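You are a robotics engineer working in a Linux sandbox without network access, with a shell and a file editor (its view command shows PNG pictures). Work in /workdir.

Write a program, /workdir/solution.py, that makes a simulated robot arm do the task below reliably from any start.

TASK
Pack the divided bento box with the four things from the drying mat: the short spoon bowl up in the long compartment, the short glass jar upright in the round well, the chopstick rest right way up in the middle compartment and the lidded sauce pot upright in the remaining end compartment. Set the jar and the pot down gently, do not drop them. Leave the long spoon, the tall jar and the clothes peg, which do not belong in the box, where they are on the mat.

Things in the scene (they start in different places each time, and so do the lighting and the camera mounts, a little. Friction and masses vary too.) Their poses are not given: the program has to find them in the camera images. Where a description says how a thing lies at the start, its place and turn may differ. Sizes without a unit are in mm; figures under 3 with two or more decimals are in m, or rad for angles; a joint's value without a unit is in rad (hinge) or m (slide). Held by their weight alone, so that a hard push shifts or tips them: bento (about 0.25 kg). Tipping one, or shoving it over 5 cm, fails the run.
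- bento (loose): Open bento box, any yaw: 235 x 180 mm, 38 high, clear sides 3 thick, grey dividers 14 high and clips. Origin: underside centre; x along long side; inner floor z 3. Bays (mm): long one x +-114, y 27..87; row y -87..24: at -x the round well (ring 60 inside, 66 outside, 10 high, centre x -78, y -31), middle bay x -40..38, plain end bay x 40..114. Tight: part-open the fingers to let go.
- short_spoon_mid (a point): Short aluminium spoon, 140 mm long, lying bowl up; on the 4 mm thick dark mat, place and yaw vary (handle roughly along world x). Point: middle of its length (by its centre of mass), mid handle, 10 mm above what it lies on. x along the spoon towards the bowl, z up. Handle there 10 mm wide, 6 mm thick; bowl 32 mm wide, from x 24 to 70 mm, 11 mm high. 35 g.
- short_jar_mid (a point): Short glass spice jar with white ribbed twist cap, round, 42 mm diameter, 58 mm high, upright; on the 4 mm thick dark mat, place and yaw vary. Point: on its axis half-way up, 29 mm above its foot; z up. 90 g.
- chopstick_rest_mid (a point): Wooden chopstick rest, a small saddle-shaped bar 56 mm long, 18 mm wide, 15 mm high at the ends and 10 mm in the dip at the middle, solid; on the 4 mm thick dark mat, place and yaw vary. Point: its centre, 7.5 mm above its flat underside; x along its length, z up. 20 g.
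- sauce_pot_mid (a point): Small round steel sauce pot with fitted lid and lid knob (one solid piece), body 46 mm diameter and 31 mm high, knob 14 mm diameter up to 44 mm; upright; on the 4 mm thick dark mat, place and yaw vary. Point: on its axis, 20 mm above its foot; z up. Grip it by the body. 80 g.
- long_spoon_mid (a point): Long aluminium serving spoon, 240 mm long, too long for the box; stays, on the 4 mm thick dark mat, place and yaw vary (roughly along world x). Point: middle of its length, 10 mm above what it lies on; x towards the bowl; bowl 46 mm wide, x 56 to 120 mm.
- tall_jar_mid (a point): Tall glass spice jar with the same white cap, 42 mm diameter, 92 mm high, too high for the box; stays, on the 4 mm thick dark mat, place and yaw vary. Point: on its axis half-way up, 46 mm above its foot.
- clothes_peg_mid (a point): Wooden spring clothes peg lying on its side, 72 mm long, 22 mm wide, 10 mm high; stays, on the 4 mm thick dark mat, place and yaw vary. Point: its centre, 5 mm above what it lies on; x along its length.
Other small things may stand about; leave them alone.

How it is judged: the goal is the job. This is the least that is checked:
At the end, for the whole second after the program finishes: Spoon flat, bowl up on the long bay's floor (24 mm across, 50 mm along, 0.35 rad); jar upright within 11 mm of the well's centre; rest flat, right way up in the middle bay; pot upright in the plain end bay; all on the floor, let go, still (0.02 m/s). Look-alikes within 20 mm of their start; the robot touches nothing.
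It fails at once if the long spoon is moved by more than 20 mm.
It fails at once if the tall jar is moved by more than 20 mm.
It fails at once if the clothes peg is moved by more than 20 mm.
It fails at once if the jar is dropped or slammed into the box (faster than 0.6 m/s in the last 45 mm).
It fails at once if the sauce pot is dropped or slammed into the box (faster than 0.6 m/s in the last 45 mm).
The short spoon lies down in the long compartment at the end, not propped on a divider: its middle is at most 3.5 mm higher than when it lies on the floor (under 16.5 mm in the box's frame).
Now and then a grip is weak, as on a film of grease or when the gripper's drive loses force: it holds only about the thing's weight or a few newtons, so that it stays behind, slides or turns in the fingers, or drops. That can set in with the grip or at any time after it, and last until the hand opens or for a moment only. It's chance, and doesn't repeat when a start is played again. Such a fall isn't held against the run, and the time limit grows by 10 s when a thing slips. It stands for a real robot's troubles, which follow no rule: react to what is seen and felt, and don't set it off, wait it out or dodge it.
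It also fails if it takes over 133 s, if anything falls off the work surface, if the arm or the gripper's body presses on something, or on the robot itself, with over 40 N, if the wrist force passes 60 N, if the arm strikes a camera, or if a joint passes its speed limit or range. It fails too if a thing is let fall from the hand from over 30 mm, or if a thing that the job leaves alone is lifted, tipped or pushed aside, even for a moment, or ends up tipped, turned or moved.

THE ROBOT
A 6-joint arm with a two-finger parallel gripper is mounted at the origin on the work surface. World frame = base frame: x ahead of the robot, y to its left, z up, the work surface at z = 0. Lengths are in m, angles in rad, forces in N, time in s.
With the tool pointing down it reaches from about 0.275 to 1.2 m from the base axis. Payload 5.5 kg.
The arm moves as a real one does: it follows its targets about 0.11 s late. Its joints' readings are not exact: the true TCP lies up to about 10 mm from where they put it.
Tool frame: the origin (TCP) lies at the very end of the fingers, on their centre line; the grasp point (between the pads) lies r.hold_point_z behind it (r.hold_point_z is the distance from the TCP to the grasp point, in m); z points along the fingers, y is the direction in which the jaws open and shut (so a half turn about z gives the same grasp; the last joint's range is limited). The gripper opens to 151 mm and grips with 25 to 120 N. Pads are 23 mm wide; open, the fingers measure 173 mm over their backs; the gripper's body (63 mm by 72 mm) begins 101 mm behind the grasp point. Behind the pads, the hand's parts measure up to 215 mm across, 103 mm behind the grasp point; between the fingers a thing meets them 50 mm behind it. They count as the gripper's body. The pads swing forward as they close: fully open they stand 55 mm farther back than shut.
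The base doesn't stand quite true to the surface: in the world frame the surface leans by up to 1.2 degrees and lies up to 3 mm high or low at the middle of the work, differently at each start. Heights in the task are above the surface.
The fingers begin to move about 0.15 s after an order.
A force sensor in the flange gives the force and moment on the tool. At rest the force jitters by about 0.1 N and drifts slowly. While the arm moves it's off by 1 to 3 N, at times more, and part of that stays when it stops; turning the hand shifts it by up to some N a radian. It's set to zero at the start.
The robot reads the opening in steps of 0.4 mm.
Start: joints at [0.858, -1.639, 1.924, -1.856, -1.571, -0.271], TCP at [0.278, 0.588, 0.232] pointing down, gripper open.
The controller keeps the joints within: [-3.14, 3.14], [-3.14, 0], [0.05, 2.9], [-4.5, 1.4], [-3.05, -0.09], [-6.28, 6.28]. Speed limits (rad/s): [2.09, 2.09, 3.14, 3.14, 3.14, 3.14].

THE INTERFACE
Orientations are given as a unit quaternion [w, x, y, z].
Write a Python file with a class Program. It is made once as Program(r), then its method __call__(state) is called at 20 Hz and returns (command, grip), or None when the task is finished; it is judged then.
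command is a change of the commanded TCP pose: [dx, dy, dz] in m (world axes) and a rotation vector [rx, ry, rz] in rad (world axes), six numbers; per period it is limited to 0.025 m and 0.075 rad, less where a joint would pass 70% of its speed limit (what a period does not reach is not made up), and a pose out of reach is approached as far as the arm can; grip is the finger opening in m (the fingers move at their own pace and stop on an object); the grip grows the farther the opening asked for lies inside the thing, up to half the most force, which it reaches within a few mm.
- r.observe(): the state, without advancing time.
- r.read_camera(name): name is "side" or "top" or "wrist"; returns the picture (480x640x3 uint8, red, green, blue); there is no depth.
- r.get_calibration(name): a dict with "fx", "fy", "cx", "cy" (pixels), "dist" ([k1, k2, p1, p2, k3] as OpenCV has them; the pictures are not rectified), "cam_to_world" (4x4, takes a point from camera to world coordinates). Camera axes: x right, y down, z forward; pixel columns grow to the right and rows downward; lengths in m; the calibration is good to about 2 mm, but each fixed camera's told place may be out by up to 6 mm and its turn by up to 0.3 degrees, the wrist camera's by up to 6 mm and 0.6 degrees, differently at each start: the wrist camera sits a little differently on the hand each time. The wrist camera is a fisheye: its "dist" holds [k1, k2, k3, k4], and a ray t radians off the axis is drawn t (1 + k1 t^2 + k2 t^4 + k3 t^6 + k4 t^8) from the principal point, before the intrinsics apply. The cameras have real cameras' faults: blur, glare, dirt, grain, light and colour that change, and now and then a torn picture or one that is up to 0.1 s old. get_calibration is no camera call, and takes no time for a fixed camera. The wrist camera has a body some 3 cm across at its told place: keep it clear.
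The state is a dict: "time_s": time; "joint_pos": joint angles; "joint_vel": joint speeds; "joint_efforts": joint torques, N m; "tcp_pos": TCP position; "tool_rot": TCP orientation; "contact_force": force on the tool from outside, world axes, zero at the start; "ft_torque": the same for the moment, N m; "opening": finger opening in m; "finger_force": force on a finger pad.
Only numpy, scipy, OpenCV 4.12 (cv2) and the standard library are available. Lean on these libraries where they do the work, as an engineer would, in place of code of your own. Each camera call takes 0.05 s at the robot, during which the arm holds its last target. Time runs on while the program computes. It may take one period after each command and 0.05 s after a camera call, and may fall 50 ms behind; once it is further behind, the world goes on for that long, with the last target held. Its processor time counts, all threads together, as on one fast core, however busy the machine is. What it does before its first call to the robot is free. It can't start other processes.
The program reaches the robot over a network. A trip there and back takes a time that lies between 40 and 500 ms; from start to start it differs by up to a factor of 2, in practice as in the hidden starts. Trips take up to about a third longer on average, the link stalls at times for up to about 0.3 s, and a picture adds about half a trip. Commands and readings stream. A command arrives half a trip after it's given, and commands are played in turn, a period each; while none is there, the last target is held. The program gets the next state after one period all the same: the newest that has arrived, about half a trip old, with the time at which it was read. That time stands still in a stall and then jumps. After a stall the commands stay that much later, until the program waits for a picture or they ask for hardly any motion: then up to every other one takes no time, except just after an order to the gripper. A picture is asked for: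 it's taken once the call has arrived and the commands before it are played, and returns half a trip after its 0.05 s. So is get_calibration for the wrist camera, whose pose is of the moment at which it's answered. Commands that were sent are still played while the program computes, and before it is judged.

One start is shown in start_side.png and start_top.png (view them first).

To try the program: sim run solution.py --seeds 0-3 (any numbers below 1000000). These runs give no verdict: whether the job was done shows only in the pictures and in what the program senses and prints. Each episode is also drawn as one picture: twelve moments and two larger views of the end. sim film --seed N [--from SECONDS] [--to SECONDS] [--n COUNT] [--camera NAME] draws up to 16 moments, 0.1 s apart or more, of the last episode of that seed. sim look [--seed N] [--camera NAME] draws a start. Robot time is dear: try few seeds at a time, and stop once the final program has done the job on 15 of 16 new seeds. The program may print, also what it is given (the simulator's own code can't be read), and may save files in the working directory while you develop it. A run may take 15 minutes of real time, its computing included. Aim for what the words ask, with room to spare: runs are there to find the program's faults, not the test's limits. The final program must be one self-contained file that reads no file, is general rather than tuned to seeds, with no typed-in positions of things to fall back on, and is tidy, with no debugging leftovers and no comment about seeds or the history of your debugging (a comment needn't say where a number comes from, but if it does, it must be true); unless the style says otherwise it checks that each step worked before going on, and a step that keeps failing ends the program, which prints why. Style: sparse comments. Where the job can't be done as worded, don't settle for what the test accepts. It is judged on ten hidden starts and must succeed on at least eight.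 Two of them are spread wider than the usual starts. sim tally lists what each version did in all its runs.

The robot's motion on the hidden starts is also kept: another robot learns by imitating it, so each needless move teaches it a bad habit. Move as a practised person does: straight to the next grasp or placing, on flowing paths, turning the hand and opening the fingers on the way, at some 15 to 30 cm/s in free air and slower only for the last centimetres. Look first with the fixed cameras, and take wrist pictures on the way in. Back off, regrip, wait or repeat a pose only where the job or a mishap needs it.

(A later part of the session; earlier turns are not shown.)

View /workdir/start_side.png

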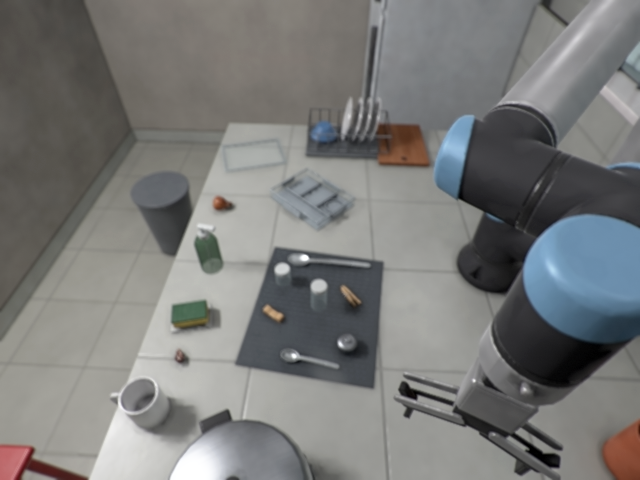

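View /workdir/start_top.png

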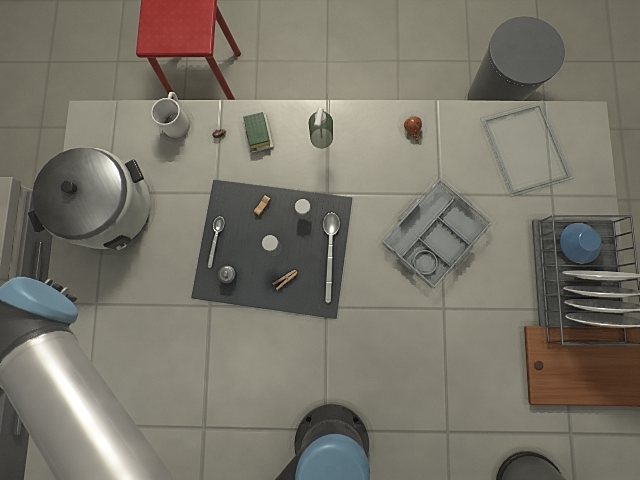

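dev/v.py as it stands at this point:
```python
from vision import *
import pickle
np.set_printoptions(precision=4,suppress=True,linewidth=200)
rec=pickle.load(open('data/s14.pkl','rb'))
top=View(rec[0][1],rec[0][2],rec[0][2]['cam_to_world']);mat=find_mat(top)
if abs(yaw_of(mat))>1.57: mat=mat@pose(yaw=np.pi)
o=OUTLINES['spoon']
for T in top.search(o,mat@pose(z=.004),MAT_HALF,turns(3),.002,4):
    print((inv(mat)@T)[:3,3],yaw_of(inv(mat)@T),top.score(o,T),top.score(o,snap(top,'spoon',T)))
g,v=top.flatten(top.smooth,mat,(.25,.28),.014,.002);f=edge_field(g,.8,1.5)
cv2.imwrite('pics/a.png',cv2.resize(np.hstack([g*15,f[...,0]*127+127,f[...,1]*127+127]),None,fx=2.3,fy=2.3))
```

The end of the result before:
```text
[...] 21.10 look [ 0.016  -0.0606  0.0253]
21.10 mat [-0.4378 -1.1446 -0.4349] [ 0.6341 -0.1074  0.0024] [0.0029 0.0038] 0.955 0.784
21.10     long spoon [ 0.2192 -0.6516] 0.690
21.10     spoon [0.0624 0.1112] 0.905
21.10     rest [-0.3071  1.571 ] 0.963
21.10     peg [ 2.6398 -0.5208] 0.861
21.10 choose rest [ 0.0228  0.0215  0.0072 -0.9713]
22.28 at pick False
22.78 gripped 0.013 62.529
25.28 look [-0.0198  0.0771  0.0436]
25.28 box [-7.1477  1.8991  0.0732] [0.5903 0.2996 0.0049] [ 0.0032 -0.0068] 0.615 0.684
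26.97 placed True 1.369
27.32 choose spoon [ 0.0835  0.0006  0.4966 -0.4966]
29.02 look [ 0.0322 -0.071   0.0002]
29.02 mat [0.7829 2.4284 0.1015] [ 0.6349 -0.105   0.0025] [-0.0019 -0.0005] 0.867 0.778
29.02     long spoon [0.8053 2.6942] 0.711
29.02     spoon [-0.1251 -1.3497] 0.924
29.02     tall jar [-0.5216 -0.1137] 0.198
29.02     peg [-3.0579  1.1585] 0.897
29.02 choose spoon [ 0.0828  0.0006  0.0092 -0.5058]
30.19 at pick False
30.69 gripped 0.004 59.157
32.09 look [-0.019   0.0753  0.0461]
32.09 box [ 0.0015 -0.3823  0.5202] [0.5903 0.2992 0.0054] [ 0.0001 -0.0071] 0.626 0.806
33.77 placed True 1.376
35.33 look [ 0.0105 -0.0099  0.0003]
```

View /workdir/pics/film_23_0.png

```bash
cd /workdir; cat > dev/show.py <<'E'
import sys,pickle
exec(open('dev/vision.py').read()+open('dev/motion.py').read())
def show(seed,out='pics/a.png',k=2):
    L=pickle.load(open(f'data/r{seed:03d}.pkl','rb'));W=[p for p in L['pics'] if p['name']=='wrist' and 'mount' in p];o=[]
    for i,p in enumerate(W):
        q=W[min(i+1,len(W)-1)];tool=reported_tool(p['state']);v=View(p['im'],p['lens'],tool@p['mount']);hide_hand(v,tool,p['state']['opening'])
        im=cv2.resize((255*(p['im']/255.)**.75).astype(np.uint8),None,fx=k,fy=k,interpolation=cv2.INTER_CUBIC)
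        cv2.drawContours(im,cv2.findContours(cv2.resize(v.visible,None,fx=k,fy=k),1,1)[0],-1,(0,0,255),1)
        def d(ol,T,c):
            for u in v.edges(ol,T)[1]: cv2.circle(im,tuple(np.rint((u+.5)*k-.5).clip(-9,9999).astype(int).tolist()),1,c,-1)
        d(MAT,q['frames']['mat'],(255,0,0));d(BOX,q['frames']['box'],(255,0,0))
        for n,t in p['things'].items(): d(OUTLINES[n],q['frames'][t[0]]@t[1],(0,255,0))
        im=im[130*k:380*k,180*k:480*k];cv2.putText(im,'%.1f'%p['state']['time_s'],(5,20),0,.6,(255,255,0),2);o.append(im)
    while len(o)%3:o.append(o[0]*0)
    cv2.imwrite(out,np.vstack([np.hstack(o[i:i+3]) for i in range(0,len(o),3)])[...,::-1])
if __name__=='__main__':
    for s,o in zip(sys.argv[1:],'abcd'): show(int(s),f'pics/{o}.png')
E
python3 dev/show.py 0 1
python3 - <<'E'
import pickle,numpy as np
np.set_printoptions(precision=4,suppress=True)
L=pickle.load(open('/workdir/data/r001.pkl','rb'))
for s,(c,T) in zip(L['states'],L['cmds']):
    if 5.5<s['time_s']<6.7 or 9<s['time_s']<10.6 or 33.3<s['time_s']<34.3: print('%.2f'%s['time_s'],'%.4f %.4f'%(T[2,3],s['tcp_pos'][2]),s['contact_force'].round(1),'%.4f %.4f %.1f'%(c[1],s['opening'],s['finger_force']))
E
```

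View /workdir/pics/a.png

View /workdir/pics/b.png

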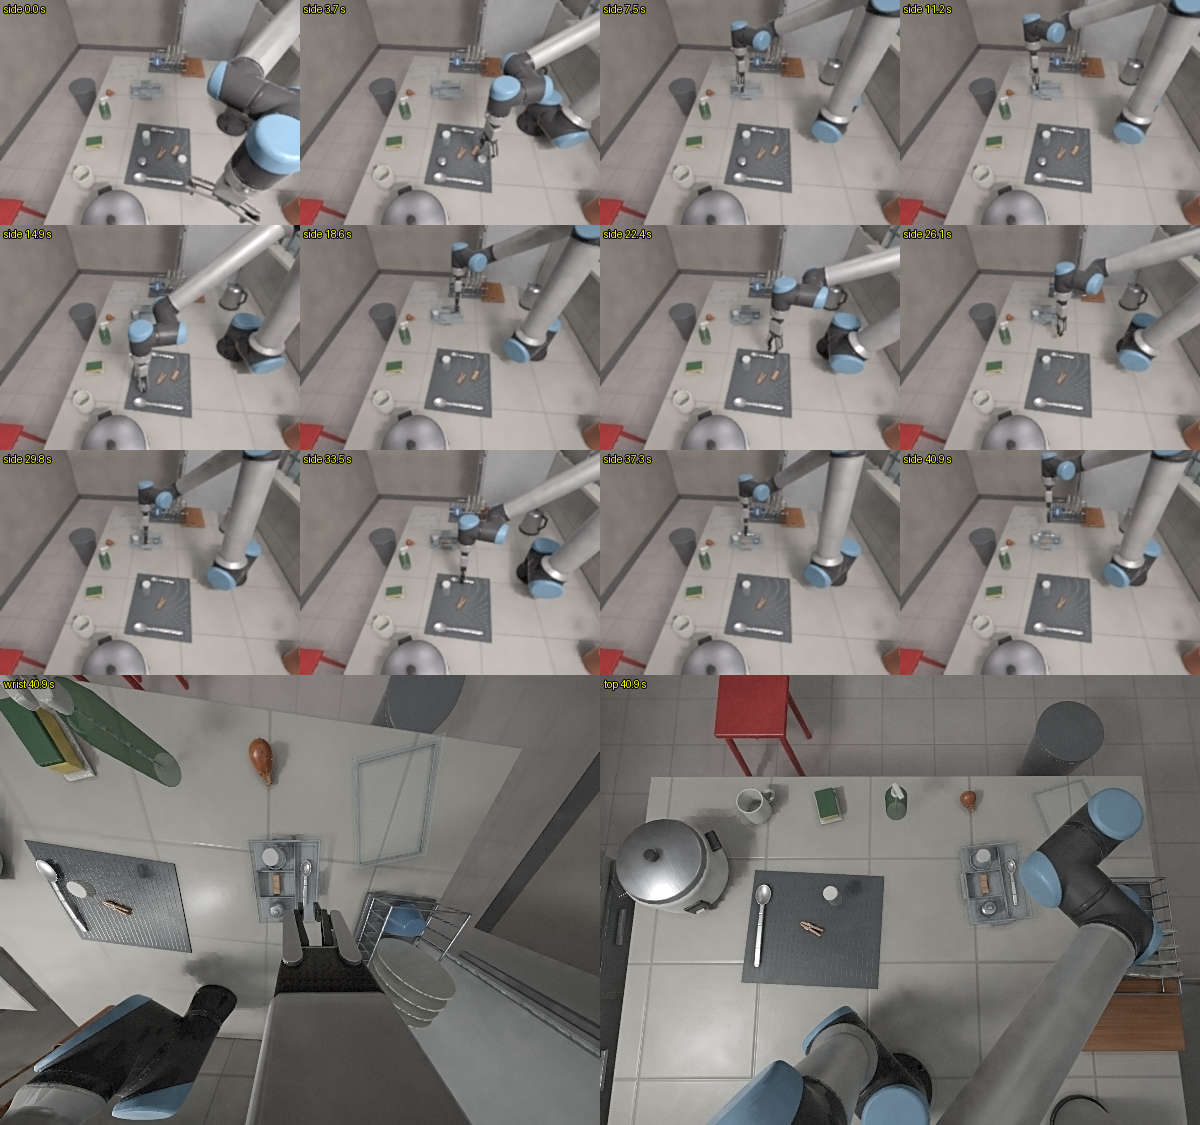

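```text
5.51 0.0236 0.0346 [-5.7 -0.6 -0.3] 0.0640 0.0639 0.0
5.56 0.0223 0.0308 [-5.2 -0.6 -0.1] 0.0640 0.0639 0.0
5.61 0.0211 0.0279 [-6.3 -0.3 -0.4] 0.0640 0.0639 0.0
5.66 0.0205 0.0257 [-6.1 -0.5 -0. ] 0.0640 0.0639 0.0
5.71 0.0203 0.0240 [-6.  -0.9 -0.3] 0.0640 0.0639 0.0
5.76 0.0203 0.0226 [-5.8 -0.7  0.4] 0.0340 0.0639 0.0
5.81 0.0203 0.0215 [-5.9 -1.2  0. ] 0.0340 0.0639 0.0
5.86 0.0203 0.0208 [-5.8 -1.1  0. ] 0.0340 0.0639 0.0
5.91 0.0203 0.0205 [-6.1 -0.5  0.1] 0.0340 0.0639 0.0
5.96 0.0203 0.0203 [-6.1 -0.6  0.4] 0.0340 0.0639 0.0
6.01 0.0203 0.0203 [-6.3 -0.6  0.1] 0.0340 0.0577 0.0
6.06 0.0203 0.0203 [-6.3 -0.8  0.2] 0.0340 0.0495 0.0
6.11 0.0203 0.0203 [-7.  -3.2  4.7] 0.0340 0.0418 3.5
6.16 0.0203 0.0207 [-5.7 -0.6  3.1] 0.0340 0.0399 61.3
6.21 0.0203 0.0207 [-6.1 -0.6  4.8] 0.0340 0.0399 61.2
6.26 0.0206 0.0207 [-6.3 -0.5  4.6] 0.0340 0.0399 61.2
6.31 0.0218 0.0207 [-6.1 -0.7  4.9] 0.0340 0.0399 61.2
6.36 0.0248 0.0207 [-6.  -0.6  4.3] 0.0340 0.0399 61.2
6.41 0.0300 0.0208 [-5.9 -0.7  1.3] 0.0340 0.0399 61.2
6.46 0.0375 0.0210 [-6.4 -0.4 -1.6] 0.0340 0.0399 61.0
6.51 0.0467 0.0222 [-5.3 -1.  -2. ] 0.0340 0.0399 61.0
6.56 0.0568 0.0251 [-5.3 -0.3 -2.7] 0.0340 0.0399 61.0
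6.61 0.0670 0.0298 [-5.8 -1.7 -3.2] 0.0340 0.0399 61.0
6.66 0.0762 0.0366 [-6.3 -2.6 -2.4] 0.0340 0.0399 61.0
9.04 0.0260 0.0302 [-6.7 -0.2 -1.6] 0.0340 0.0399 61.0
9.09 0.0254 0.0286 [-6.7 -0.5 -1. ] 0.0340 0.0399 61.0
9.14 0.0248 0.0275 [-6.9 -0.4 -0. ] 0.0340 0.0399 61.0
9.19 0.0242 0.0267 [-6.8 -0.4  0.3] 0.0340 0.0399 61.0
9.24 0.0236 0.0261 [-6.8  0.1 -0.1] 0.0340 0.0399 61.0
9.29 0.0230 0.0255 [-7.2  0.8 -0.2] 0.0340 0.0399 61.0
9.34 0.0224 0.0249 [-7.3  0.2 -0.1] 0.0340 0.0399 61.0
9.39 0.0218 0.0243 [-7.3  0.1 -0.4] 0.0340 0.0399 61.0
9.44 0.0212 0.0237 [-7.2 -0.2 -0.2] 0.0340 0.0399 61.0
9.49 0.0206 0.0231 [-6.8 -0.  -0.5] 0.0340 0.0399 61.0
9.54 0.0200 0.0225 [-6.9  0.3 -0.2] 0.0340 0.0399 61.0
9.59 0.0194 0.0219 [-6.9  0.4  0.1] 0.0340 0.0399 61.0
9.64 0.0188 0.0213 [-6.9 -0.  -0. ] 0.0340 0.0399 61.0
9.69 0.0182 0.0207 [-6.4  0.3  0.1] 0.0340 0.0399 61.0
9.74 0.0177 0.0201 [-6.9  0.2  0.6] 0.0340 0.0399 61.0
9.79 0.0197 0.0197 [-11.   -0.8  13.6] 0.0340 0.0399 62.1
9.84 0.0197 0.0196 [-12.2  -1.   19.6] 0.0530 0.0399 62.6
9.89 0.0197 0.0196 [-12.7  -1.1  21.7] 0.0530 0.0399 63.0
9.94 0.0197 0.0198 [-6.2  0.5  4.3] 0.0530 0.0399 61.7
9.99 0.0197 0.0198 [-7.2 -0.2  1.2] 0.0530 0.0399 61.4
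10.04 0.0197 0.0199 [-6.7 -0.3  1.3] 0.0530 0.0399 61.3
10.09 0.0197 0.0198 [-7.1 -0.2  0.1] 0.0530 0.0449 0.0
10.14 0.0200 0.0197 [-7.1 -0.4  0.4] 0.0530 0.0522 0.0
10.19 0.0212 0.0197 [-6.9 -0.1  0.2] 0.0530 0.0530 0.0
10.24 0.0242 0.0197 [-6.9 -0.2  0.2] 0.0530 0.0530 0.0
10.29 0.0295 0.0198 [-6.7 -0.3 -0.1] 0.0530 0.0530 0.0
10.34 0.0370 0.0203 [-6.7 -0.3 -0.5] 0.0530 0.0530 0.0
10.39 0.0462 0.0217 [-6.9 -0.3 -1.1] 0.0530 0.0530 0.0
10.44 0.0565 0.0245 [-6.7  0.  -0.9] 0.0530 0.0530 0.0
10.49 0.0669 0.0293 [-6.5  0.1 -1.6] 0.0530 0.0530 0.0
10.54 0.0772 0.0361 [-7.4 -0.4 -2.7] 0.0530 0.0530 0.0
10.59 0.0864 0.0446 [-6.1  0.  -1.5] 0.0530 0.0530 0.0
33.33 0.0117 0.0143 [-8.3  0.8  0.6] 0.0020 0.0043 58.5
33.38 0.0111 0.0137 [-8.6  0.5  0. ] 0.0020 0.0043 58.5
33.42 0.0105 0.0131 [-8.5  1.  -0.2] 0.0020 0.0043 58.5
33.48 0.0099 0.0124 [-8.7  0.8 -0.3] 0.0020 0.0043 58.5
33.52 0.0093 0.0118 [-9.2  1.4  0. ] 0.0020 0.0043 58.5
33.58 0.0087 0.0113 [-8.8  0.9  0.1] 0.0020 0.0043 58.5
33.62 0.0081 0.0106 [-8.9  1.   0.1] 0.0020 0.0043 58.5
33.67 0.0075 0.0101 [-8.5  1.1 -0.1] 0.0020 0.0043 58.5
33.73 0.0095 0.0095 [-9.7  0.9  4.4] 0.0020 0.0043 59.0
33.77 0.0095 0.0092 [-11.4   1.5  15.3] 0.0210 0.0043 59.8
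33.83 0.0095 0.0091 [-12.4   1.9  20. ] 0.0210 0.0043 60.1
33.88 0.0095 0.0093 [-7.4  2.1  5.5] 0.0210 0.0043 59.0
33.92 0.0095 0.0095 [-8.5  1.2  1.6] 0.0210 0.0043 58.7
33.98 0.0095 0.0095 [-8.   0.6  0.8] 0.0210 0.0043 58.7
34.02 0.0095 0.0095 [-8.2  0.5 -0.5] 0.0210 0.0093 8.1
34.08 0.0095 0.0094 [-8.2  0.6  0.3] 0.0210 0.0174 0.0
34.12 0.0097 0.0095 [-8.1  0.7  0.1] 0.0210 0.0209 0.0
34.17 0.0110 0.0095 [-8.2  0.7  0. ] 0.0210 0.0209 0.0
34.23 0.0141 0.0095 [-8.2  0.8  0. ] 0.0210 0.0209 0.0
34.27 0.0195 0.0096 [-8.3  0.8  0.1] 0.0210 0.0209 0.0
```

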